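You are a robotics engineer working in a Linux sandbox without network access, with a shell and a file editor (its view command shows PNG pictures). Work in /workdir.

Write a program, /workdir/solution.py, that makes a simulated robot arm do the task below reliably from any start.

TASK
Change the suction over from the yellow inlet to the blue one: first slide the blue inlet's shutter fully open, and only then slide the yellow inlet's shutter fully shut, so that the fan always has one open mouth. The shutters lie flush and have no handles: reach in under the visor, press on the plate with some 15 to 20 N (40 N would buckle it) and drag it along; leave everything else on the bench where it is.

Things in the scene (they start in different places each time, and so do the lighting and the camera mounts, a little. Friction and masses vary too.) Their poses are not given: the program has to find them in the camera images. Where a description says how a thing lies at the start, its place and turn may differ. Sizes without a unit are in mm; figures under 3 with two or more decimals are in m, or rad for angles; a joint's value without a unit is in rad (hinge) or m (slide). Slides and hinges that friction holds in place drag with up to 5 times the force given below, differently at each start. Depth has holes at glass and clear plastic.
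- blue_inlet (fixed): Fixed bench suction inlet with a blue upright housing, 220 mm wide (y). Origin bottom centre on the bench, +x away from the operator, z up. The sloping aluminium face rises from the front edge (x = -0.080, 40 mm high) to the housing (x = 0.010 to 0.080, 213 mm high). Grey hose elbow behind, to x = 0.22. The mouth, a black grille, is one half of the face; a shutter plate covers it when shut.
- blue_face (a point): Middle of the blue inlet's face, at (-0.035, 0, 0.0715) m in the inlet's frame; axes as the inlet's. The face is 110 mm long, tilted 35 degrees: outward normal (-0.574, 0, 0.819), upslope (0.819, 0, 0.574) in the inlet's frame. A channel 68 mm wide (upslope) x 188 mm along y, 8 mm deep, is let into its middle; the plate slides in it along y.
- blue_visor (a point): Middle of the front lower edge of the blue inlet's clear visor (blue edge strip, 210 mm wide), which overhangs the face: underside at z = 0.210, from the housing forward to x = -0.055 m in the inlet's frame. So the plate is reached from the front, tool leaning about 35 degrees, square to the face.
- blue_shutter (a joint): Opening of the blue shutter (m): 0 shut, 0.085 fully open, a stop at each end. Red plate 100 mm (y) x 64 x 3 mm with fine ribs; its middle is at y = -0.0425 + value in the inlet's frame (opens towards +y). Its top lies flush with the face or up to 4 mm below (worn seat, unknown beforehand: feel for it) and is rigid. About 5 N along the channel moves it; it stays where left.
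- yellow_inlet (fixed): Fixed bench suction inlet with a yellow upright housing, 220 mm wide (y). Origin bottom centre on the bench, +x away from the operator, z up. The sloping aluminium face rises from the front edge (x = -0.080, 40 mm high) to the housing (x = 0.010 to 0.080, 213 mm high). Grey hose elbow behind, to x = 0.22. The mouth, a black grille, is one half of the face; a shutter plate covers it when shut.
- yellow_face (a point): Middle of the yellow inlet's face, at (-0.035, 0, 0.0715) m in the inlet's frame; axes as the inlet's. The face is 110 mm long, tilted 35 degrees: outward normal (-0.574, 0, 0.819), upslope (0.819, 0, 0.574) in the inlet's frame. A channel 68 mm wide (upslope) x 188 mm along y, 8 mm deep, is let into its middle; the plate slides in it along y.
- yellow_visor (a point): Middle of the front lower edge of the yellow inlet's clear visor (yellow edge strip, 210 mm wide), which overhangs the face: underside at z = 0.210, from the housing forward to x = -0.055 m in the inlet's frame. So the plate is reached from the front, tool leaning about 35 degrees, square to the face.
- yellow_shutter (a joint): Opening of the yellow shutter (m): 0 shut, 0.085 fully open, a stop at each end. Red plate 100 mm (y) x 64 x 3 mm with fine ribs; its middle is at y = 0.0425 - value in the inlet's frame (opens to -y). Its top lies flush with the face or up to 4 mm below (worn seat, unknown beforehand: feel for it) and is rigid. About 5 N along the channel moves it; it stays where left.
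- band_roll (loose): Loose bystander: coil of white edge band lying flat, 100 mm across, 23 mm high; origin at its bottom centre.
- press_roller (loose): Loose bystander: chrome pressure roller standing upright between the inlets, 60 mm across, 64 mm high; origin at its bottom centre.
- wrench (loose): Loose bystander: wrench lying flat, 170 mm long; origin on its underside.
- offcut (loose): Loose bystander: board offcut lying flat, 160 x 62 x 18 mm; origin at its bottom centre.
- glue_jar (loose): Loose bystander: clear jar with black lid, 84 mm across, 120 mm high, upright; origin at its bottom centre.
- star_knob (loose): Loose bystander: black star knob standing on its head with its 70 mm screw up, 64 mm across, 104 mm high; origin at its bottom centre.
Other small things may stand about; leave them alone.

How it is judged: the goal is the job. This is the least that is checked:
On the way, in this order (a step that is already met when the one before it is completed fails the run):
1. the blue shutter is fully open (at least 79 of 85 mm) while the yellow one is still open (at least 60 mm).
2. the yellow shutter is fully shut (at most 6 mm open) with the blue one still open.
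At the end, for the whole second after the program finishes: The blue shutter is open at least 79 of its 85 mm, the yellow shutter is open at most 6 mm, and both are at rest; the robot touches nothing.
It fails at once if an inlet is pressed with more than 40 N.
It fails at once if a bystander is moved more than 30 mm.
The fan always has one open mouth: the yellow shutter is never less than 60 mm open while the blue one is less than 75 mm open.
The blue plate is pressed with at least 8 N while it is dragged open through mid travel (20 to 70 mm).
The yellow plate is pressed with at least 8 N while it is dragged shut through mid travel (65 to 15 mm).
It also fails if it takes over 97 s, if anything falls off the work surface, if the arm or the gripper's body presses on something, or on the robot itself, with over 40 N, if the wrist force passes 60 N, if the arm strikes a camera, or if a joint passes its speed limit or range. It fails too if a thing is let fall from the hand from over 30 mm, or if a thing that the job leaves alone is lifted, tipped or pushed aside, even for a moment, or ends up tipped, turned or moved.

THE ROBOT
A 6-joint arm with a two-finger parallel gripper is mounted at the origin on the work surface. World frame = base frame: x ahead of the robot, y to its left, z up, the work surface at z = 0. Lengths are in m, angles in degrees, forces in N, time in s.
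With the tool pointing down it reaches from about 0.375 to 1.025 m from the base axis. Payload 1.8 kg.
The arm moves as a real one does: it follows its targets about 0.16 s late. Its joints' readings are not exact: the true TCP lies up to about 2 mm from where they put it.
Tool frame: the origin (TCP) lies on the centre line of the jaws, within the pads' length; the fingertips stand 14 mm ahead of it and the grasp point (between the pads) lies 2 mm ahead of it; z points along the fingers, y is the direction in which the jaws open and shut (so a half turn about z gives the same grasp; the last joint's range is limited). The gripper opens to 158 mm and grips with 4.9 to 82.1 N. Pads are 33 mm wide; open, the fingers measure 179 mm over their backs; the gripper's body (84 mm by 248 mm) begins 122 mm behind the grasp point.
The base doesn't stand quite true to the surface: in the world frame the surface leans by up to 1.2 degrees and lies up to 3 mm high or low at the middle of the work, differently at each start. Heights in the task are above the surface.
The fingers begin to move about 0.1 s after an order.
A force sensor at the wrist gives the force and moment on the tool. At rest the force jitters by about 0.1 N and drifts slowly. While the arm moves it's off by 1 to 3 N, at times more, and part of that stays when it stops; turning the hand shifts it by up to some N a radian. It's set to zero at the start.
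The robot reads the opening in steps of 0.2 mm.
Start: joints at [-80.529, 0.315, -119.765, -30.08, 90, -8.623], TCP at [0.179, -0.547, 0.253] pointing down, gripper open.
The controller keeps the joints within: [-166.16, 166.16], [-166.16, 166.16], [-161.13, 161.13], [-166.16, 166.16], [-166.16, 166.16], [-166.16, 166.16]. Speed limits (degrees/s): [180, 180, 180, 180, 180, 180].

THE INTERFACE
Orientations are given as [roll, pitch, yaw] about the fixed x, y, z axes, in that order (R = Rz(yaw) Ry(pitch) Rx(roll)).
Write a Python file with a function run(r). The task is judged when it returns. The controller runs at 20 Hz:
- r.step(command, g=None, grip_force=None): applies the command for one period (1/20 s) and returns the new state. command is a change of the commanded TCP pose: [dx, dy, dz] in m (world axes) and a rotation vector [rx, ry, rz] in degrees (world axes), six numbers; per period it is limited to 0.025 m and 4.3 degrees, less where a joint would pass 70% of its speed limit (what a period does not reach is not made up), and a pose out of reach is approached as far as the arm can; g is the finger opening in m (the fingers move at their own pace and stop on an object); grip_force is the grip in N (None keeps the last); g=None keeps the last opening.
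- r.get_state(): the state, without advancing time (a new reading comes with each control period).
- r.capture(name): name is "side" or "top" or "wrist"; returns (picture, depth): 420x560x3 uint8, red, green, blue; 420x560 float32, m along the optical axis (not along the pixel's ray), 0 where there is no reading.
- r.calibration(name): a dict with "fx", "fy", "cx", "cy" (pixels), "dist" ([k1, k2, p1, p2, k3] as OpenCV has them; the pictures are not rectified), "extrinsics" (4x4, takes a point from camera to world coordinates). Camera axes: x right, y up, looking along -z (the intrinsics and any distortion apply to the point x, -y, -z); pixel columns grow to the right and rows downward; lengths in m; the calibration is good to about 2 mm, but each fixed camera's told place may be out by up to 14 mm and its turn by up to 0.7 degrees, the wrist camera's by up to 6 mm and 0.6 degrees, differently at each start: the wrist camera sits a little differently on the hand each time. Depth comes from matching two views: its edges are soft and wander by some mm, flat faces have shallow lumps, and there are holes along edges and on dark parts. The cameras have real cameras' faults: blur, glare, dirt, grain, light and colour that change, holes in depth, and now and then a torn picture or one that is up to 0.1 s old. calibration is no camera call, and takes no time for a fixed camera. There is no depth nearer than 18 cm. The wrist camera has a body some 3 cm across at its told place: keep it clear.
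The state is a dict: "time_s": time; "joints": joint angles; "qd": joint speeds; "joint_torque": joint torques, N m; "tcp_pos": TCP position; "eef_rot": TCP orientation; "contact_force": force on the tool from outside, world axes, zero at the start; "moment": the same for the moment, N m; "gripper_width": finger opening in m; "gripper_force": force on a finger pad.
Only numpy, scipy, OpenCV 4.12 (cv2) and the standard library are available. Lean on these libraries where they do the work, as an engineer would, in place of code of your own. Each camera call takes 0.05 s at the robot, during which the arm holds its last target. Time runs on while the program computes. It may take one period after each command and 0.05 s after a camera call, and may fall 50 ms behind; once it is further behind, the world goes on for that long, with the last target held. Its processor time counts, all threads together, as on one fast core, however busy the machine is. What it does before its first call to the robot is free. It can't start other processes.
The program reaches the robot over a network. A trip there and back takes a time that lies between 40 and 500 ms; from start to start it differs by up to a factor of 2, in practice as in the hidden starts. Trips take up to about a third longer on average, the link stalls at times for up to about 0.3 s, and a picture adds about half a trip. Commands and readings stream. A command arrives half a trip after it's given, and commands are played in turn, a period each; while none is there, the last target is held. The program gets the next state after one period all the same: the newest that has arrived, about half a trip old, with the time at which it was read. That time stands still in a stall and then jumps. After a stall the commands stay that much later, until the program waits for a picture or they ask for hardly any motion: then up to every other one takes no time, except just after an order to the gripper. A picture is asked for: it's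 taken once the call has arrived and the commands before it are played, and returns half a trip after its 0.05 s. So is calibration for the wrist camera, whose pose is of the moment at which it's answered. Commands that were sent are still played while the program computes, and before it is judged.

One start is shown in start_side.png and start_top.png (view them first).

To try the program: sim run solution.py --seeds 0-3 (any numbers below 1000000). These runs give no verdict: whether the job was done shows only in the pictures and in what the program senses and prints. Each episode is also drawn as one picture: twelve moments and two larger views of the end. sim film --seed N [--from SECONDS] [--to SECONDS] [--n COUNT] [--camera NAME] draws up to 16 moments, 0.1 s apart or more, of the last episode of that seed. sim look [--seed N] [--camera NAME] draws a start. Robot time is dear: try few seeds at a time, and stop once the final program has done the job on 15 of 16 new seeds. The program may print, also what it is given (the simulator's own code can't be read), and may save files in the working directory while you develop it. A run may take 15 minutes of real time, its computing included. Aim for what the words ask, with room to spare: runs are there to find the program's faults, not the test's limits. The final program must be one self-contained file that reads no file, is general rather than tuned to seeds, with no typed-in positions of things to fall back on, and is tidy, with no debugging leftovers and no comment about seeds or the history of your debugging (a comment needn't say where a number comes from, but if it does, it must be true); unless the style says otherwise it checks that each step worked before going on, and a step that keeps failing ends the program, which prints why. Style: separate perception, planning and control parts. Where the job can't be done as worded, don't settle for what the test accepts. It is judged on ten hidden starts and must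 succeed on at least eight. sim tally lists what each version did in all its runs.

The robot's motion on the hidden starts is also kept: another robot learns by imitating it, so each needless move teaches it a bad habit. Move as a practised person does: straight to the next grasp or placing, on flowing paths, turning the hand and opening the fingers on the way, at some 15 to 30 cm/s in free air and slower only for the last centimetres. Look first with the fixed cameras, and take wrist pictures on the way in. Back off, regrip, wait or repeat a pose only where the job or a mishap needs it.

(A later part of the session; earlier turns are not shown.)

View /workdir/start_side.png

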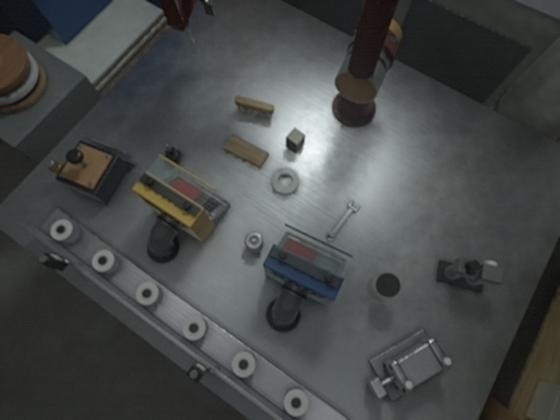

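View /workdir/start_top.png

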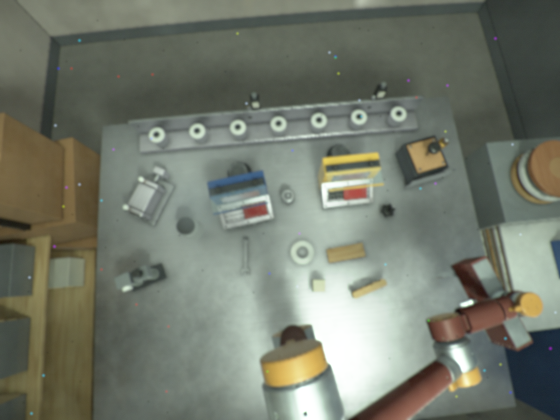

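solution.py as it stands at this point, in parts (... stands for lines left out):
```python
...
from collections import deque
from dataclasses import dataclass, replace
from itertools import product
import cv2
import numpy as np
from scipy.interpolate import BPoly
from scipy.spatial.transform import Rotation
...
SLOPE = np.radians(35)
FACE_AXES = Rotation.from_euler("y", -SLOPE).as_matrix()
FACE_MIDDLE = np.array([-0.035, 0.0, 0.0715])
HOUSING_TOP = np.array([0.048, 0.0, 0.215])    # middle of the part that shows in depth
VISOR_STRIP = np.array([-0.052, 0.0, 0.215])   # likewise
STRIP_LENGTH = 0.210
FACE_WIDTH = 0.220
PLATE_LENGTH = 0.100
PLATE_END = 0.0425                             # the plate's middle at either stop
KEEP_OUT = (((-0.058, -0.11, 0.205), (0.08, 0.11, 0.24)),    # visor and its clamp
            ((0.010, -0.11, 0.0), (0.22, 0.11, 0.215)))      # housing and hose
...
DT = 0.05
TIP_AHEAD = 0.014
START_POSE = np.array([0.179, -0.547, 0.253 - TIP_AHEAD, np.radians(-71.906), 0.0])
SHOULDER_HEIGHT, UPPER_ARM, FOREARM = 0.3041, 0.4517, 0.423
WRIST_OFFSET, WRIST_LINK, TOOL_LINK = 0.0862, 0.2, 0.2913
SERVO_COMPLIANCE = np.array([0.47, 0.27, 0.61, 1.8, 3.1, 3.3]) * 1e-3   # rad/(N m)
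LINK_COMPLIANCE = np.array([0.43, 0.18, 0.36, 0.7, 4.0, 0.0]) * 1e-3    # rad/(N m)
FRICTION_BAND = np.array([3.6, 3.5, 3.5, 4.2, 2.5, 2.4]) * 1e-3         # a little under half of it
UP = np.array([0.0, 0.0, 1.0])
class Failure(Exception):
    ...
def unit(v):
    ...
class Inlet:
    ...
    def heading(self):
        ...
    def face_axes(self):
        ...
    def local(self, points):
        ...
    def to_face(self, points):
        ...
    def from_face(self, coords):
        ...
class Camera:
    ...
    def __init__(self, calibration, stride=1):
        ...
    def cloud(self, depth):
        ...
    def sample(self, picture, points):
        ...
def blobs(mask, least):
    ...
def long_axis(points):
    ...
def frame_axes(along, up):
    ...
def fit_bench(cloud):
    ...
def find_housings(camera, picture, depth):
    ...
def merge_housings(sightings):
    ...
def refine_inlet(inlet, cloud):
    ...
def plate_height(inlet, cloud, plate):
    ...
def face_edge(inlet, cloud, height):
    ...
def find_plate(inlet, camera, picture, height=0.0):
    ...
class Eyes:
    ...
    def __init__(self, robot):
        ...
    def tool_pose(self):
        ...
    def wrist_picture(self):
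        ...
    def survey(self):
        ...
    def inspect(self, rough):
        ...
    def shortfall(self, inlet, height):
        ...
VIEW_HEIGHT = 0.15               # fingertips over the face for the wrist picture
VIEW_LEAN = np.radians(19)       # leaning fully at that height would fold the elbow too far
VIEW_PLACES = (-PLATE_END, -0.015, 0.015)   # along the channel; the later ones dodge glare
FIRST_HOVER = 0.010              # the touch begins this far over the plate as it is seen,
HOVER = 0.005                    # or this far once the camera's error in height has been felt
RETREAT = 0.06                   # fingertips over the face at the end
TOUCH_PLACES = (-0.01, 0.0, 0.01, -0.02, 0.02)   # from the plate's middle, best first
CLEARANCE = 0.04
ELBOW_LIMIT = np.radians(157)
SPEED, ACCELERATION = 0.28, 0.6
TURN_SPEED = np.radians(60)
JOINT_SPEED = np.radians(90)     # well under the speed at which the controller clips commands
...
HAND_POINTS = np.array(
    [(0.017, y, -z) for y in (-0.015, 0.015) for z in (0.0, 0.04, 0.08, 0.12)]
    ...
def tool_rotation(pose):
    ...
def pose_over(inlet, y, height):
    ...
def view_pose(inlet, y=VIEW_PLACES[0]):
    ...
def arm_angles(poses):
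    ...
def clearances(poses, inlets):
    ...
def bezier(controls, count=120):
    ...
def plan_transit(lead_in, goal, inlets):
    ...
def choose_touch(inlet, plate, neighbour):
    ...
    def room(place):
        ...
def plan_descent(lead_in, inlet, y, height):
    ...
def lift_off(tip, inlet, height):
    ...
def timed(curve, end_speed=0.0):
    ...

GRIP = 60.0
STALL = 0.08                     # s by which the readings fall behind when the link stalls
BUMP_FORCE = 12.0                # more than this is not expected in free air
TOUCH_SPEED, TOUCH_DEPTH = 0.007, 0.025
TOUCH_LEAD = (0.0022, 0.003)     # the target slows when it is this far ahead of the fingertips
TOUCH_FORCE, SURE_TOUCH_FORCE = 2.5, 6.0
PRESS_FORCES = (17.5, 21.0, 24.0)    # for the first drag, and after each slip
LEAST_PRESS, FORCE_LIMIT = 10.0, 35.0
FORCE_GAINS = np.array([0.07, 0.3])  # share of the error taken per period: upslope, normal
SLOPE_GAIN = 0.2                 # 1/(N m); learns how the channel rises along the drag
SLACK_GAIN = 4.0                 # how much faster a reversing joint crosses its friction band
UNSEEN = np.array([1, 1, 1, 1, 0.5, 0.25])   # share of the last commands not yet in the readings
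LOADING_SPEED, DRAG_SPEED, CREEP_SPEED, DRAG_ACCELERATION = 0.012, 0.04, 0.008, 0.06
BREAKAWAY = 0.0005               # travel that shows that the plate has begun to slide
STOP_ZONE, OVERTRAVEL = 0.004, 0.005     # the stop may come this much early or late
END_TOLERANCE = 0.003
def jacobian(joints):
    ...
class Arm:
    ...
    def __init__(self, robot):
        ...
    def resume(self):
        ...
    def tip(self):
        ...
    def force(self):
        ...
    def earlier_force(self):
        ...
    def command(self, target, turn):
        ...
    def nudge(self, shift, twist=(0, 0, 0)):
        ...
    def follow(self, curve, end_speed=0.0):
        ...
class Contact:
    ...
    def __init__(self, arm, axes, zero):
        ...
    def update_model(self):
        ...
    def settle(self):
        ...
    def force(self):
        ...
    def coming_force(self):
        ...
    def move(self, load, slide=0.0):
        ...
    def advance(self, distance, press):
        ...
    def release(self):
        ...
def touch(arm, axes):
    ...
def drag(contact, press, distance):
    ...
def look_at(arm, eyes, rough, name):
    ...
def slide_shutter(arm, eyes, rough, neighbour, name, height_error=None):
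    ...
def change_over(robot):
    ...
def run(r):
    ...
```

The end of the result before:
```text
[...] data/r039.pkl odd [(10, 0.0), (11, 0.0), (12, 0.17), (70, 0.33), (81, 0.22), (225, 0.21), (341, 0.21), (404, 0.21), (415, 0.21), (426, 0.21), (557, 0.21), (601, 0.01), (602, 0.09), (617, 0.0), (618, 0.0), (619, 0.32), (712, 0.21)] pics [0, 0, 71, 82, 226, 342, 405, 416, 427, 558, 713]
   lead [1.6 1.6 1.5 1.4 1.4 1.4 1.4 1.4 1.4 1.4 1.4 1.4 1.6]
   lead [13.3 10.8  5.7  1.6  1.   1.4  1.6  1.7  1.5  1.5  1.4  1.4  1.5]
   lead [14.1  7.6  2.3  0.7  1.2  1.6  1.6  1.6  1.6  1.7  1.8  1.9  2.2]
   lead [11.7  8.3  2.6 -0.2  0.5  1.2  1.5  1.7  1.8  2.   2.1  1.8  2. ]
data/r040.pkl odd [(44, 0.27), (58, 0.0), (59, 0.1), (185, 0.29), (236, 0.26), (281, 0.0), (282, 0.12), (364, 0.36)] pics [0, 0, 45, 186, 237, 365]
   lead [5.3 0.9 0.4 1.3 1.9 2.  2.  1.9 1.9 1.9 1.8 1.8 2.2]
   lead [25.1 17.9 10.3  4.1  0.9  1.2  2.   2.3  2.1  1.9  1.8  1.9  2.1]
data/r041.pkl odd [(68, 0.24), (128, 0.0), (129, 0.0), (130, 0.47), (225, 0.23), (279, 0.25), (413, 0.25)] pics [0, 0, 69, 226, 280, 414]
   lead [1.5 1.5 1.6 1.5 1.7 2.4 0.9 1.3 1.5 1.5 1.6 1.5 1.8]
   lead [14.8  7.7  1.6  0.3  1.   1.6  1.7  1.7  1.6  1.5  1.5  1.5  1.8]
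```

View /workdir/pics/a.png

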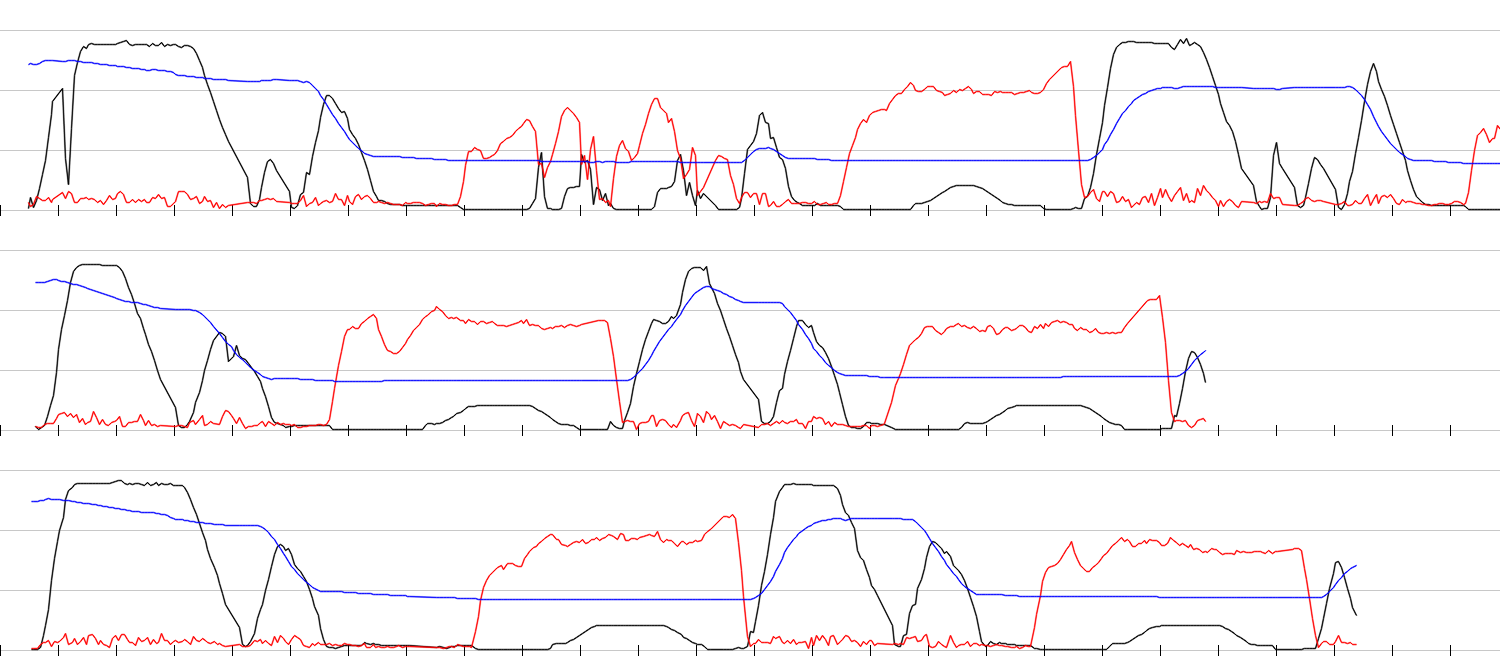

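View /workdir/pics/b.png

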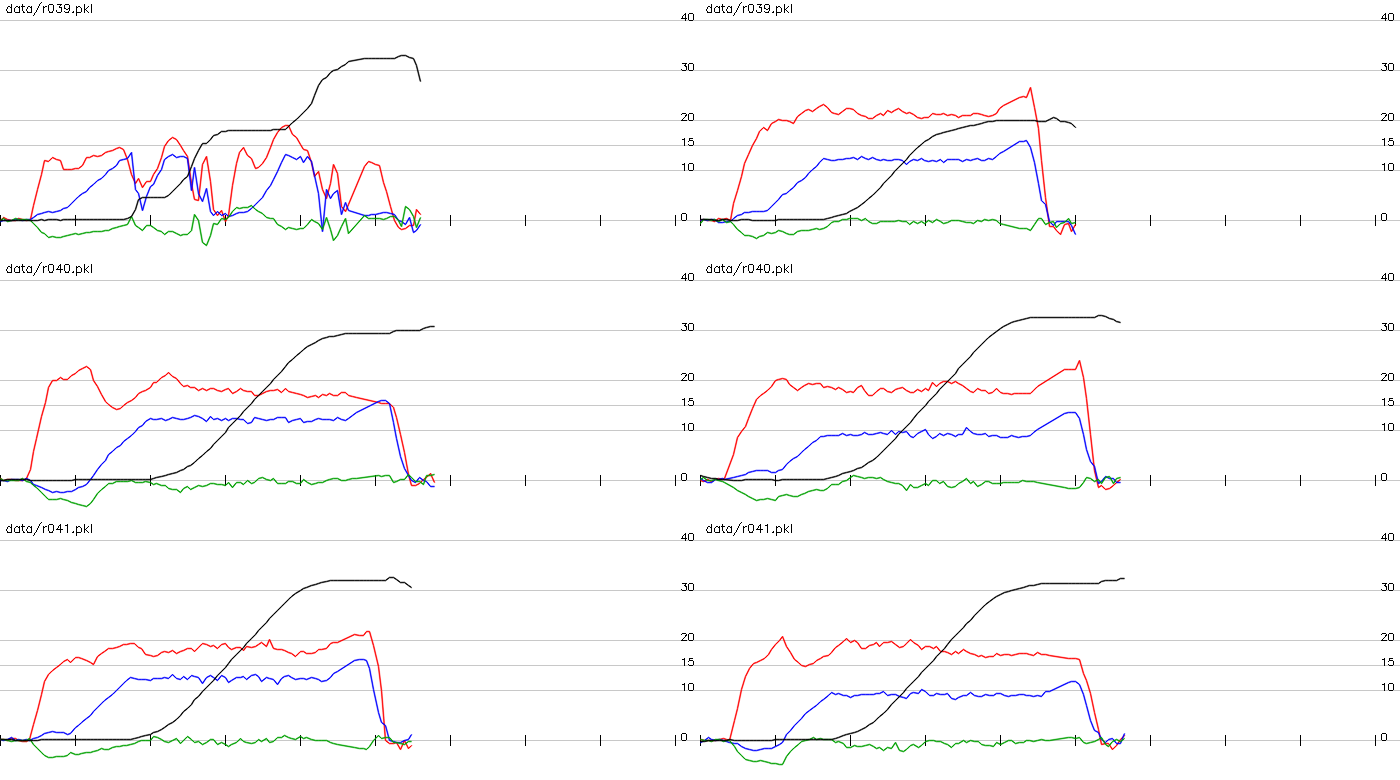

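```bash
cd /workdir; sed -i 's/PRESS_FORCES = (17.5,/PRESS_FORCES = (18.0,/' solution.py; awk 'length>100{print FILENAME": long "FNR}' solution.py; cat solution.py
```

```text
"""Change the suction over: drag the blue shutter open, then the yellow one shut.

Perception  the fixed cameras find both inlets; a wrist picture on the way in refines
            each inlet and finds its plate, and another confirms where the plate ended.
Planning    smooth curves that clear the visors and keep the elbow inside its range.
Control     path following, a guarded touch, and a force-controlled drag to the stop.

Lengths are in m, forces in N, angles in rad. A hand pose is [x, y, z, heading, lean]:
the fingertips' place, and the tool's turn about the vertical and its lean away from it.
"Face axes" are (upslope, along the channel, outward normal), from the face's middle.
"""
from collections import deque
from dataclasses import dataclass, replace
from itertools import product

import cv2
import numpy as np
from scipy.interpolate import BPoly
from scipy.spatial.transform import Rotation

# Inlet geometry, in the inlet's frame. Both plates have to travel towards +y.
SLOPE = np.radians(35)
FACE_AXES = Rotation.from_euler("y", -SLOPE).as_matrix()
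FACE_MIDDLE = np.array([-0.035, 0.0, 0.0715])
HOUSING_TOP = np.array([0.048, 0.0, 0.215])    # middle of the part that shows in depth
VISOR_STRIP = np.array([-0.052, 0.0, 0.215])   # likewise
STRIP_LENGTH = 0.210
FACE_WIDTH = 0.220
PLATE_LENGTH = 0.100
PLATE_END = 0.0425                             # the plate's middle at either stop
KEEP_OUT = (((-0.058, -0.11, 0.205), (0.08, 0.11, 0.24)),    # visor and its clamp
            ((0.010, -0.11, 0.0), (0.22, 0.11, 0.215)))      # housing and hose

# Robot.
DT = 0.05
TIP_AHEAD = 0.014
START_POSE = np.array([0.179, -0.547, 0.253 - TIP_AHEAD, np.radians(-71.906), 0.0])
SHOULDER_HEIGHT, UPPER_ARM, FOREARM = 0.3041, 0.4517, 0.423
WRIST_OFFSET, WRIST_LINK, TOOL_LINK = 0.0862, 0.2, 0.2913
SERVO_COMPLIANCE = np.array([0.47, 0.27, 0.61, 1.8, 3.1, 3.3]) * 1e-3   # rad/(N m)
LINK_COMPLIANCE = np.array([0.43, 0.18, 0.36, 0.7, 4.0, 0.0]) * 1e-3    # rad/(N m)
FRICTION_BAND = np.array([3.6, 3.5, 3.5, 4.2, 2.5, 2.4]) * 1e-3         # a little under half of it
UP = np.array([0.0, 0.0, 1.0])


class Failure(Exception):
    """A step could not be done; the message says why."""


def unit(v):
    return v / np.linalg.norm(v, axis=-1, keepdims=True)


@dataclass(frozen=True)
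class Inlet:
    """An inlet's frame in the world."""
    origin: np.ndarray
    axes: np.ndarray

    @property
    def heading(self):
        return np.arctan2(-self.axes[0, 1], self.axes[1, 1])

    @property
    def face_axes(self):
        return self.axes @ FACE_AXES

    def local(self, points):
        return (points - self.origin) @ self.axes

    def to_face(self, points):
        return (self.local(points) - FACE_MIDDLE) @ FACE_AXES

    def from_face(self, coords):
        return self.origin + (FACE_MIDDLE + np.asarray(coords) @ FACE_AXES.T) @ self.axes.T


# --------------------------------------------------------------------------- perception

class Camera:
    """Lens model of one camera; `pose` takes camera points to the world."""

    def __init__(self, calibration, stride=1):
        c = calibration
        self.matrix = np.array([[c["fx"], 0, c["cx"]], [0, c["fy"], c["cy"]], [0, 0, 1]])
        self.dist = np.asarray(c["dist"], float)
        self.pose = np.asarray(c["extrinsics"], float)
        self.stride = stride
        grid = np.dstack(np.meshgrid(np.arange(0, 560, stride), np.arange(0, 420, stride)))
        xy = cv2.undistortPoints(grid.reshape(-1, 1, 2).astype(np.float32), self.matrix,
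                                 self.dist).reshape(grid.shape)
        self.rays = np.dstack([xy[..., 0], -xy[..., 1], -np.ones(grid.shape[:2])])

    def cloud(self, depth):
        """World points of every stride-th pixel, NaN where there is no reading."""
        depth = depth[::self.stride, ::self.stride]
        points = self.rays * np.where(depth > 0, depth, np.nan)[..., None]
        return points @ self.pose[:3, :3].T + self.pose[:3, 3]

    def sample(self, picture, points):
        """The picture's colours at a grid of world points."""
        seen = (points.reshape(-1, 3) - self.pose[:3, 3]) @ self.pose[:3, :3] * [1, -1, -1]
        pixels = cv2.projectPoints(seen, np.zeros(3), np.zeros(3), self.matrix, self.dist)[0]
        pixels = pixels.reshape(*points.shape[:2], 2).astype(np.float32)
        return cv2.remap(picture, pixels, None, cv2.INTER_LINEAR).astype(float)


def blobs(mask, least):
    """Masks of the connected parts that have at least `least` pixels."""
    count, labels, stats, _ = cv2.connectedComponentsWithStats(mask.astype(np.uint8))
    return [labels == i for i in range(1, count) if stats[i, cv2.CC_STAT_AREA] >= least]


def long_axis(points):
    """Direction of the points' greatest spread, pointing towards +y."""
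    axis = np.linalg.eigh(np.cov(points.T))[1][:, -1]
    return axis * np.sign(axis[1])


def frame_axes(along, up):
    """Right-handed axes with y on `along` and z as near `up` as that allows."""
    y = unit(along)
    x = unit(np.cross(y, up))
    return np.column_stack([x, y, np.cross(x, y)])


def fit_bench(cloud):
    """(a, b, c) of the work surface z = a x + b y + c."""
    points = cloud[::3, ::3].reshape(-1, 3)
    points = points[(abs(points[:, 2]) < 0.06) & (np.hypot(*points[:, :2].T) < 1.0)]
    rows = np.column_stack([points[:, :2], np.ones(len(points))])
    keep = np.ones(len(points), bool)
    for tolerance in (0.02, 0.01, 0.006, 0.005):
        plane = np.linalg.lstsq(rows[keep], points[keep, 2], rcond=None)[0]
        keep = abs(rows @ plane - points[:, 2]) < tolerance
    return plane


def find_housings(camera, picture, depth):
    """(inlet, yellowness, weight) for each housing top that a fixed camera sees."""
    cloud = camera.cloud(depth)
    plane = fit_bench(cloud)
    up = unit(np.array([-plane[0], -plane[1], 1.0]))
    level = abs(cloud[..., 2] - cloud[..., :2] @ plane[:2] - plane[2] - HOUSING_TOP[2]) < 0.02
    solid = cv2.morphologyEx(level.astype(np.uint8), cv2.MORPH_CLOSE, np.ones((2, 2)))
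    solid = cv2.morphologyEx(solid, cv2.MORPH_OPEN, np.ones((3, 3)))
    found = []
    for blob in blobs(solid, 200):
        top = cloud[blob & level]
        rect = cv2.minAreaRect(top[:, :2].astype(np.float32))
        width, length = sorted(rect[1])
        if not (0.04 < width < 0.09 and 0.16 < length < 0.245 and 0.3 < rect[0][0] < 1.0
                and abs(rect[0][1]) < 0.8):
            continue
        sides = np.diff(cv2.boxPoints(rect)[:3], axis=0)
        side = sides[np.argmax(np.linalg.norm(sides, axis=1))]
        along = unit(side) * np.sign(side[1]) + long_axis(top[:, :2])
        axes = frame_axes(np.append(along, along @ plane[:2]), up)
        middle = np.append(rect[0], plane @ [*rect[0], 1] + HOUSING_TOP[2])
        yellowness = np.mean(picture[blob] @ [0.5, 0.5, -1.0])
        weight = 1.0 if length > 0.2 else 0.1
        found.append((Inlet(middle - axes @ HOUSING_TOP, axes), yellowness, weight))
    return found


def merge_housings(sightings):
    """The blue and the yellow inlet, averaged over their sightings, or None."""
    groups = []
    for sighting in sightings:
        for group in groups:
            if np.linalg.norm(group[0][0].origin - sighting[0].origin) < 0.08:
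                group.append(sighting)
                break
        else:
            groups.append([sighting])
    merged = []
    for group in groups:
        inlets, yellowness, weights = zip(*group)
        origin = np.average([i.origin for i in inlets], axis=0, weights=weights)
        axes = Rotation.from_matrix([i.axes for i in inlets]).mean(weights).as_matrix()
        merged.append((np.mean(yellowness), Inlet(origin, axes)))
    merged.sort(key=lambda entry: entry[0])
    if len(merged) < 2 or merged[-1][0] - merged[0][0] < 12:
        return None
    return merged[0][1], merged[-1][1]


def refine_inlet(inlet, cloud):
    """The inlet placed by its visor strip and face in a wrist cloud, or None."""
    local = inlet.local(cloud)
    near = (abs(local - VISOR_STRIP) < [0.035, 0.15, 0.025]).all(axis=-1)
    parts = blobs(near, 20)
    if not parts:
        return None
    strip = cloud[np.any(parts, axis=0)]
    along, middle = inlet.axes[:, 1], np.median(strip, axis=0)
    for tolerance in (0.015, 0.008):
        strip = strip[np.linalg.norm(np.cross(strip - middle, along), axis=1) < tolerance]
        if len(strip) < 100:
            return None
        along, middle = long_axis(strip), strip.mean(axis=0)
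    ends = np.percentile((strip - middle) @ along, [0.5, 99.5])
    if abs(np.ptp(ends) - STRIP_LENGTH) > 0.012:
        return None
    axes = frame_axes(2 * along + inlet.axes[:, 1], inlet.axes[:, 2])
    return Inlet(middle + ends.mean() * along - axes @ VISOR_STRIP, axes)


def plate_height(inlet, cloud, plate):
    """Height of the plate's top over the nominal face."""
    face = inlet.to_face(cloud.reshape(-1, 3))
    on_plate = (abs(face - [0, plate, 0]) < [0.026, 0.042, 0.014]).all(axis=1)
    return np.median(face[on_plate, 2]) if on_plate.sum() > 50 else 0.0


def face_edge(inlet, cloud, height):
    """Place of the face's +y edge along the channel, or None."""
    face = inlet.to_face(cloud)
    on_face = (abs(face - [0, 0, height]) < [0.04, 0.13, 0.012]).all(axis=-1)
    ends = np.where(on_face, face[..., 1], -np.inf).max(axis=1)
    ends = ends[abs(ends - FACE_WIDTH / 2) < 0.01]
    if len(ends) < 12:
        return None
    low, edge, high = np.percentile(ends, [55, 75, 90])
    return edge if high - low < 0.0025 else None


def find_plate(inlet, camera, picture, height=0.0):
    """Place of the red plate's middle along the channel, or None."""
    pitch, margin = 0.001, 6
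    ys = np.arange(-0.115, 0.115, pitch)
    u, y = np.meshgrid(np.arange(-0.02, 0.021, 0.002), ys, indexing="ij")
    colours = camera.sample(picture, inlet.from_face(np.dstack([u, y, np.full_like(u, height)])))
    redness = np.median(colours[..., 0] - colours[..., 1:].mean(axis=-1), axis=0)
    step = np.convolve(redness, np.repeat([1.0, -1.0], margin) / margin, "same")
    length = round(PLATE_LENGTH / pitch)
    rises, falls = np.maximum(step[:-length], 0), np.maximum(-step[length:], 0)
    score = np.sqrt(rises * falls)
    best = np.argmax(score)
    if score[best] < 8:
        return None
    return ys[best] + (PLATE_LENGTH - pitch) / 2


class Eyes:
    """Takes the pictures and turns them into inlet and plate positions."""

    def __init__(self, robot):
        self.robot = robot
        self.wrist = Camera(robot.calibration("wrist"), stride=2)
        self.mount = np.linalg.inv(self.tool_pose()) @ self.wrist.pose

    def tool_pose(self):
        state = self.robot.get_state()
        pose = np.eye(4)
        pose[:3, :3] = Rotation.from_euler("xyz", state["eef_rot"], degrees=True).as_matrix()
        pose[:3, 3] = state["tcp_pos"]
        return pose

    def wrist_picture(self):
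        picture, depth = self.robot.capture("wrist")
        self.wrist.pose = self.tool_pose() @ self.mount
        return picture, depth

    def survey(self):
        """The blue and the yellow inlet as the fixed cameras see them."""
        cameras = {name: Camera(self.robot.calibration(name)) for name in ("top", "side")}
        sightings = []
        for _ in range(4):
            for name, camera in cameras.items():
                sightings += find_housings(camera, *self.robot.capture(name))
            inlets = merge_housings(sightings)
            if inlets:
                return inlets
        raise Failure("the fixed cameras do not show a blue and a yellow inlet")

    def inspect(self, rough):
        """The refined inlet, its plate's place along the channel and its height, or None."""
        picture, depth = self.wrist_picture()
        cloud = self.wrist.cloud(depth)
        inlet = refine_inlet(rough, cloud)
        plate = inlet and find_plate(inlet, self.wrist, picture)
        if plate is None or abs(plate) > PLATE_END + 0.008:
            return None
        return inlet, plate, plate_height(inlet, cloud, plate)

    def shortfall(self, inlet, height):
        """How far the plate is from its stop, measured against the face's edge, or None."""
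        for _ in range(2):
            picture, depth = self.wrist_picture()
            plate = find_plate(inlet, self.wrist, picture, height)
            edge = face_edge(inlet, self.wrist.cloud(depth), height)
            if plate is not None and edge is not None:
                return (edge - plate) - (FACE_WIDTH / 2 - PLATE_END)
        return None


# ----------------------------------------------------------------------------- planning

VIEW_HEIGHT = 0.15               # fingertips over the face for the wrist picture
VIEW_LEAN = np.radians(19)       # leaning fully at that height would fold the elbow too far
VIEW_PLACES = (-PLATE_END, -0.015, 0.015)   # along the channel; the later ones dodge glare
FIRST_HOVER = 0.010              # the touch begins this far over the plate as it is seen,
HOVER = 0.005                    # or this far once the camera's error in height has been felt
RETREAT = 0.06                   # fingertips over the face at the end
TOUCH_PLACES = (-0.01, 0.0, 0.01, -0.02, 0.02)   # from the plate's middle, best first
CLEARANCE = 0.04
ELBOW_LIMIT = np.radians(157)
SPEED, ACCELERATION = 0.28, 0.6
TURN_SPEED = np.radians(60)
JOINT_SPEED = np.radians(90)     # well under the speed at which the controller clips commands

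# Outline of the shut fingers and of the gripper's body, in tool axes from the tips.
HAND_POINTS = np.array(
    [(0.017, y, -z) for y in (-0.015, 0.015) for z in (0.0, 0.04, 0.08, 0.12)]
    + [(x, y, -z) for x, z in ((-0.042, 0.134), (0.0, 0.134), (0.042, 0.134), (0.042, 0.17))
       for y in np.linspace(-0.124, 0.124, 5)])


def tool_rotation(pose):
    heading, lean = pose[..., 3], pose[..., 4]
    return Rotation.from_euler("xyz", np.stack([np.full_like(lean, np.pi), -lean, heading], -1))


def pose_over(inlet, y, height):
    """Hand pose over the face: square to it when close, more upright further out."""
    lean = np.interp(height, [0.02, VIEW_HEIGHT], [SLOPE, VIEW_LEAN])
    return np.array([*inlet.from_face([0.0, y, height]), inlet.heading, lean])


def view_pose(inlet, y=VIEW_PLACES[0]):
    return pose_over(inlet, y, VIEW_HEIGHT)


def arm_angles(poses):
    """Joints 1 to 4 at each hand pose."""
    tool = tool_rotation(poses).apply(UP)
    wrist = poses[:, :3] - (TOOL_LINK + TIP_AHEAD) * tool
    radius = np.maximum(np.hypot(wrist[:, 0], wrist[:, 1]), WRIST_OFFSET)
    base = np.arctan2(wrist[:, 1], wrist[:, 0]) - np.arcsin(WRIST_OFFSET / radius)
    to_arm_plane = Rotation.from_euler("z", -base[:, None])
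    link = unit(np.cross(to_arm_plane.apply(tool), [0, 1, 0]))
    out, _, up = (to_arm_plane.apply(wrist) - WRIST_LINK * link - SHOULDER_HEIGHT * UP).T
    cosine = (out ** 2 + up ** 2 - UPPER_ARM ** 2 - FOREARM ** 2) / (2 * UPPER_ARM * FOREARM)
    fold = np.arccos(np.clip(cosine, -1, 1))
    shoulder = np.arctan2(out, up) - np.arctan2(FOREARM * np.sin(fold),
< truncated lines 347-378 >
...learances(poses, inlets).reshape(shape)
    travelled = np.linalg.norm(curves[..., :3] - curves[0, :, :3], axis=-1)
    wanted = np.minimum(CLEARANCE, gaps[0] + 0.1 * travelled)
    shortfall = (wanted - gaps).max(axis=0).clip(0)
    overfold = (-arm_angles(poses)[:, 2].reshape(shape) - ELBOW_LIMIT).max(axis=0).clip(0)
    length = np.linalg.norm(np.diff(curves[..., :3], axis=0), axis=-1).sum(axis=0)
    best = np.argmin(length + 30 * shortfall + 10 * overfold)
    if shortfall[best] > CLEARANCE / 2:
        raise Failure("there is no clear path to the next inlet")
    return bezier(options[best])


def choose_touch(inlet, plate, neighbour):
    """Where along the channel to touch, so that the drag keeps the hand off the neighbour."""
    def room(place):
        poses = [pose_over(inlet, y + place, h) for y in (plate, PLATE_END) for h in (0.0, 0.03)]
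        return min(CLEARANCE, clearances(np.array(poses), [neighbour]).min())

    return plate + max(TOUCH_PLACES, key=room)


def plan_descent(lead_in, inlet, y, height):
    """Curve through the `lead_in` poses that comes down squarely to `height` over the face."""
    return bezier([*lead_in, pose_over(inlet, y, height + 0.025), pose_over(inlet, y, height)])


def lift_off(tip, inlet, height):
    """Control poses that take the fingertips straight off the face."""
    _, y, start = inlet.to_face(tip)
    return [pose_over(inlet, y, h) for h in (start, 0.025, height)]


def timed(curve, end_speed=0.0):
    """One pose per control period along the curve, with gentle changes of speed."""
    moves, joint_moves = np.diff(curve, axis=0), np.diff(arm_angles(curve), axis=0)
    steps = SPEED * np.max([np.linalg.norm(moves[:, :3], axis=1) / SPEED,
                            np.linalg.norm(moves[:, 3:], axis=1) / TURN_SPEED,
                            abs(joint_moves).max(axis=1) / JOINT_SPEED], axis=0)
    arc = np.append(0, np.cumsum(steps))
    speed = np.minimum(SPEED, np.sqrt(np.minimum(
        2 * ACCELERATION * arc, end_speed ** 2 + ACCELERATION * (arc[-1] - arc))))
    times = np.append(0, np.cumsum(2 * steps / (speed[:-1] + speed[1:])))
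    ticks = np.linspace(0, times[-1], int(np.ceil(times[-1] / DT)) + 1)
    progress = np.interp(ticks, times, arc)[1:]
    return np.column_stack([np.interp(progress, arc, column) for column in curve.T])


# ------------------------------------------------------------------------------ control

GRIP = 60.0
STALL = 0.08                     # s by which the readings fall behind when the link stalls
BUMP_FORCE = 12.0                # more than this is not expected in free air
TOUCH_SPEED, TOUCH_DEPTH = 0.007, 0.025
TOUCH_LEAD = (0.0022, 0.003)     # the target slows when it is this far ahead of the fingertips
TOUCH_FORCE, SURE_TOUCH_FORCE = 2.5, 6.0
PRESS_FORCES = (18.0, 21.0, 24.0)    # for the first drag, and after each slip
LEAST_PRESS, FORCE_LIMIT = 10.0, 35.0
FORCE_GAINS = np.array([0.07, 0.3])  # share of the error taken per period: upslope, normal
SLOPE_GAIN = 0.2                 # 1/(N m); learns how the channel rises along the drag
SLACK_GAIN = 4.0                 # how much faster a reversing joint crosses its friction band
UNSEEN = np.array([1, 1, 1, 1, 0.5, 0.25])   # share of the last commands not yet in the readings
LOADING_SPEED, DRAG_SPEED, CREEP_SPEED, DRAG_ACCELERATION = 0.012, 0.04, 0.008, 0.06
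BREAKAWAY = 0.0005               # travel that shows that the plate has begun to slide
STOP_ZONE, OVERTRAVEL = 0.004, 0.005     # the stop may come this much early or late
END_TOLERANCE = 0.003


def jacobian(joints):
    """Speed and turn rate of the fingertips per joint speed, in world axes."""
    q = np.radians(joints)
    base = Rotation.from_euler("z", q[0])
    across = base.apply([0, 1, 0])
    links = base * Rotation.from_euler("y", np.cumsum([q[1], -q[2], q[3]])[:, None])
    upper, fore, wrist = links.apply(UP)
    tool = (links[2] * Rotation.from_euler("z", q[4])).apply([0, -1, 0])
    parts = [UPPER_ARM * upper, FOREARM * fore, WRIST_OFFSET * across + WRIST_LINK * wrist,
             (TOOL_LINK + TIP_AHEAD) * tool]
    levers = np.cumsum(parts[::-1], axis=0)[::-1][[0, 0, 1, 2, 3, 3]]
    axes = np.array([UP, across, -across, across, wrist, tool])
    return np.vstack([np.cross(axes, levers).T, axes.T])


class Arm:
    """Streams fingertip targets with the fingers shut, and keeps the latest readings."""

    def __init__(self, robot):
        self.robot = robot
        self.target, self.turn = START_POSE[:3], tool_rotation(START_POSE)
        self.resume()
        self.history = deque([self.state], maxlen=10)

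    def resume(self):
        """Takes up the readings after a camera call, which has emptied the command queue."""
        self.state = self.robot.get_state()
        self.clock, self.stalled = self.state["time_s"], False

    @property
    def tip(self):
        rotation = Rotation.from_euler("xyz", self.state["eef_rot"], degrees=True)
        return self.state["tcp_pos"] + rotation.apply(TIP_AHEAD * UP)

    @property
    def force(self):
        return self.state["contact_force"]

    def earlier_force(self):
        """The sensor's reading before the last few periods."""
        return np.median([state["contact_force"] for state in self.history][:7], axis=0)

    def command(self, target, turn):
        shift = target - self.target - TIP_AHEAD * (turn.apply(UP) - self.turn.apply(UP))
        change = np.append(shift, (turn * self.turn.inv()).as_rotvec(degrees=True))
        state = self.robot.step(change, g=0.0, grip_force=GRIP)
        self.clock = max(self.clock + DT, state["time_s"])
        self.stalled |= self.clock - state["time_s"] > STALL
        self.target, self.turn, self.state = target, turn, state
        self.history.append(state)

    def nudge(self, shift, twist=(0, 0, 0)):
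        """Moves the target a little; returns whether a stall had to be waited out.

        A stall leaves commands queued, and force control cannot bear that delay.
        The wrist camera's calibration is answered once the queue has been played.
        """
        self.command(self.target + shift, Rotation.from_rotvec(twist) * self.turn)
        if not self.stalled:
            return False
        self.robot.calibration("wrist")
        self.resume()
        return True

    def follow(self, curve, end_speed=0.0):
        """Follows a curve, blending in from the present target."""
        shift = self.target - curve[0, :3]
        twist = (self.turn * tool_rotation(curve[0]).inv()).as_rotvec()
        for i, pose in enumerate(timed(curve, end_speed), 1):
            blend = max(0.0, 1 - i / 8)
            self.command(pose[:3] + blend * shift,
                         Rotation.from_rotvec(blend * twist) * tool_rotation(pose))
            if i > 14 and np.linalg.norm(self.force - self.earlier_force()) > BUMP_FORCE:
                raise Failure("the hand met something in free air")


class Contact:
    """Force control of the fingertips on a plate, in face axes.

    The arm is a spring whose axes are coupled, so each wanted change of load is turned
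    into a move through its compliance. Loads that are commanded but not yet in the
    readings are counted in, and a joint that reverses is hurried across its friction band.
    """

    def __init__(self, arm, axes, zero):
        self.arm, self.axes, self.zero = arm, axes, zero
        moved = np.radians(arm.state["joints"] - arm.history[0]["joints"])
        self.slack = np.clip(SLACK_GAIN * moved, -FRICTION_BAND, FRICTION_BAND)
        self.strains = deque([[0, 0, -TOUCH_SPEED * DT]] * len(UNSEEN), maxlen=len(UNSEEN))
        self.sliding = self.waited = False
        self.slope = 0.0
        self.update_model()

    def update_model(self):
        self.jacobian = jacobian(self.arm.state["joints"])
        self.levers = self.axes.T @ self.jacobian[:3]
        self.compliance = self.levers * (SERVO_COMPLIANCE + LINK_COMPLIANCE) @ self.levers.T

    def settle(self):
        """Allows for a wait, in which all but the last commands have taken effect."""
        self.strains.extendleft(np.zeros((4, 3)))

    @property
    def force(self):
        return (self.arm.force - self.zero) @ self.axes

    @property
    def coming_force(self):
        """The force once the last commands have taken effect."""
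        force, strain = self.force, UNSEEN @ np.array(self.strains)
        held = [0, 2] if self.sliding else [0, 1, 2]
        force[held] -= np.linalg.solve(self.compliance[np.ix_(held, held)], strain[held])
        return force

    def move(self, load, slide=0.0):
        """One period: changes the force on the fingertips by `load` and slides them along."""
        strain = -self.compliance @ load
        shift = self.axes @ (strain + [0, slide, self.slope * slide])
        joints = np.linalg.solve(self.jacobian, np.append(shift, [0, 0, 0]))
        motors = joints + SERVO_COMPLIANCE * (load @ self.levers)
        slack = np.clip(self.slack + SLACK_GAIN * motors, -FRICTION_BAND, FRICTION_BAND)
        self.waited = self.arm.nudge(*np.split(self.jacobian @ (joints + slack - self.slack), 2))
        self.slack = slack
        self.strains.appendleft(strain)
        if self.waited:
            self.settle()
        self.update_model()

    def advance(self, distance, press):
        """One period of pushing along the channel while pressing with `press`."""
        upslope, normal = FORCE_GAINS * ([0.0, press] - self.coming_force[[0, 2]])
        if self.sliding:
            self.slope += SLOPE_GAIN * distance * np.clip(self.force[2] - press, -3, 3)
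            self.move(np.array([upslope, 0.0, normal]), distance)
        else:
            self.move(np.array([upslope, -distance / self.compliance[1, 1], normal]))

    def release(self):
        """Lets the load go, the sideways part first, so that the fingers do not flick."""
        force = self.coming_force
        for sideways, normal in ((0.3, 0.1), (0.3, 0.15), (0.25, 0.2), (0.15, 0.25), (0.0, 0.3)):
            self.move(-force * [sideways, sideways, normal])


def touch(arm, axes):
    """Lowers the fingertips until they feel the plate; returns the contact."""
    normal, start = axes[:, 2], arm.target
    while (start - arm.target) @ normal < TOUCH_DEPTH:
        zero = arm.earlier_force()
        lead = (arm.tip - arm.target) @ normal
        needed = TOUCH_FORCE if lead < TOUCH_LEAD[1] else SURE_TOUCH_FORCE
        if (arm.force - zero) @ normal > needed:
            return Contact(arm, axes, zero)
        arm.nudge(-normal * TOUCH_SPEED * DT * np.interp(lead, TOUCH_LEAD, [1.0, 0.25]))
    raise Failure("the fingertips did not find the plate")


def drag(contact, press, distance):
    """Presses on the plate and drags it to its stop, about `distance` away.

    Returns whether the stop was felt there.
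    """
    arm, along = contact.arm, contact.axes[:, 1]
    start = arm.tip @ along
    travels, speeds = deque([0.0] * 4, maxlen=4), deque([0.0] * 8, maxlen=8)
    commanded = 0.0
    for _ in range(round(12 / DT)):
        travels.append(arm.tip @ along - start)
        contact.sliding = travels[-1] > BREAKAWAY
        left = distance - travels[-1]
        pace = (travels[-1] - travels[0]) / (3 * DT)
        if contact.sliding and left < STOP_ZONE and pace < 0.4 * min(speeds) and min(speeds) > 0:
            return True
        if left < -OVERTRAVEL or np.linalg.norm(contact.force) > FORCE_LIMIT:
            break
        wanted = LOADING_SPEED
        if contact.sliding:
            commanded += speeds[-1] * DT
            braking = max(0.0, distance - STOP_ZONE - commanded)
            wanted = min(DRAG_SPEED, np.sqrt(CREEP_SPEED ** 2 + 2 * DRAG_ACCELERATION * braking))
        else:
            commanded = travels[-1] + UNSEEN.sum() * DT * speeds[-1]
        wanted *= np.interp(abs(contact.coming_force[2] - press), [3.0, 8.0], [1.0, 0.2])
        if contact.force[2] < LEAST_PRESS or contact.waited:
            wanted = 0.0
        speeds.append(min(wanted, speeds[-1] + DRAG_ACCELERATION * DT))
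        contact.advance(speeds[-1] * DT, press)
    return False


# ------------------------------------------------------------------------------ the job

def look_at(arm, eyes, rough, name):
    """Inspects an inlet from its viewing pose; returns the pose used and the findings."""
    view = view_pose(rough)
    for y in VIEW_PLACES:
        if y != VIEW_PLACES[0]:
            arm.follow(bezier([view, view_pose(rough, y)]))
            view = view_pose(rough, y)
        findings = eyes.inspect(rough)
        arm.resume()
        if findings:
            return view, *findings
    raise Failure(f"the wrist camera does not show the {name} visor and plate")


def slide_shutter(arm, eyes, rough, neighbour, name, height_error=None):
    """From the viewing pose, slides a plate to its +y stop.

    Returns the refined inlet and how much higher the plate was felt than seen.
    """
    view, inlet, plate, height = look_at(arm, eyes, rough, name)
    lead_in = [view]
    for press in PRESS_FORCES:
        hover = FIRST_HOVER if height_error is None else height_error + HOVER
        place = choose_touch(inlet, plate, neighbour)
        arm.follow(plan_descent(lead_in, inlet, place, height + hover), TOUCH_SPEED)
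        contact = touch(arm, inlet.face_axes)
        height_error = inlet.to_face(arm.tip)[2] - height
        stop_felt = drag(contact, press, PLATE_END - plate)
        shortfall = eyes.shortfall(inlet, height)
        arm.resume()
        contact.settle()
        contact.release()
        if shortfall is None:
            print(f"{name} plate: picture unreadable, stop felt: {stop_felt}")
            if stop_felt:
                return inlet, height_error
            break
        print(f"{name} plate: {1000 * shortfall:.1f} mm from its stop, stop felt: {stop_felt}")
        if shortfall < END_TOLERANCE:
            return inlet, height_error
        plate, lead_in = PLATE_END - shortfall, lift_off(arm.tip, inlet, 0.025)
    arm.follow(bezier(lift_off(arm.tip, inlet, RETREAT)))
    raise Failure(f"the {name} plate could not be confirmed at its stop")


def change_over(robot):
    eyes = Eyes(robot)
    blue, yellow = eyes.survey()
    arm = Arm(robot)
    arm.follow(plan_transit([START_POSE], view_pose(blue), (blue, yellow)))
    refined, height_error = slide_shutter(arm, eyes, blue, yellow, "blue")
    # The fixed cameras are out by about as much at one inlet as at the other.
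    blue, yellow = refined, replace(yellow, origin=yellow.origin + refined.origin - blue.origin)
    lead_in = lift_off(arm.tip, blue, VIEW_HEIGHT)
    arm.follow(plan_transit(lead_in, view_pose(yellow), (blue, yellow)))
    yellow, _ = slide_shutter(arm, eyes, yellow, blue, "yellow", height_error)
    arm.follow(bezier(lift_off(arm.tip, yellow, RETREAT)))


def run(r):
    try:
        change_over(r)
    except Failure as failure:
        print(f"stopped: {failure}")
```

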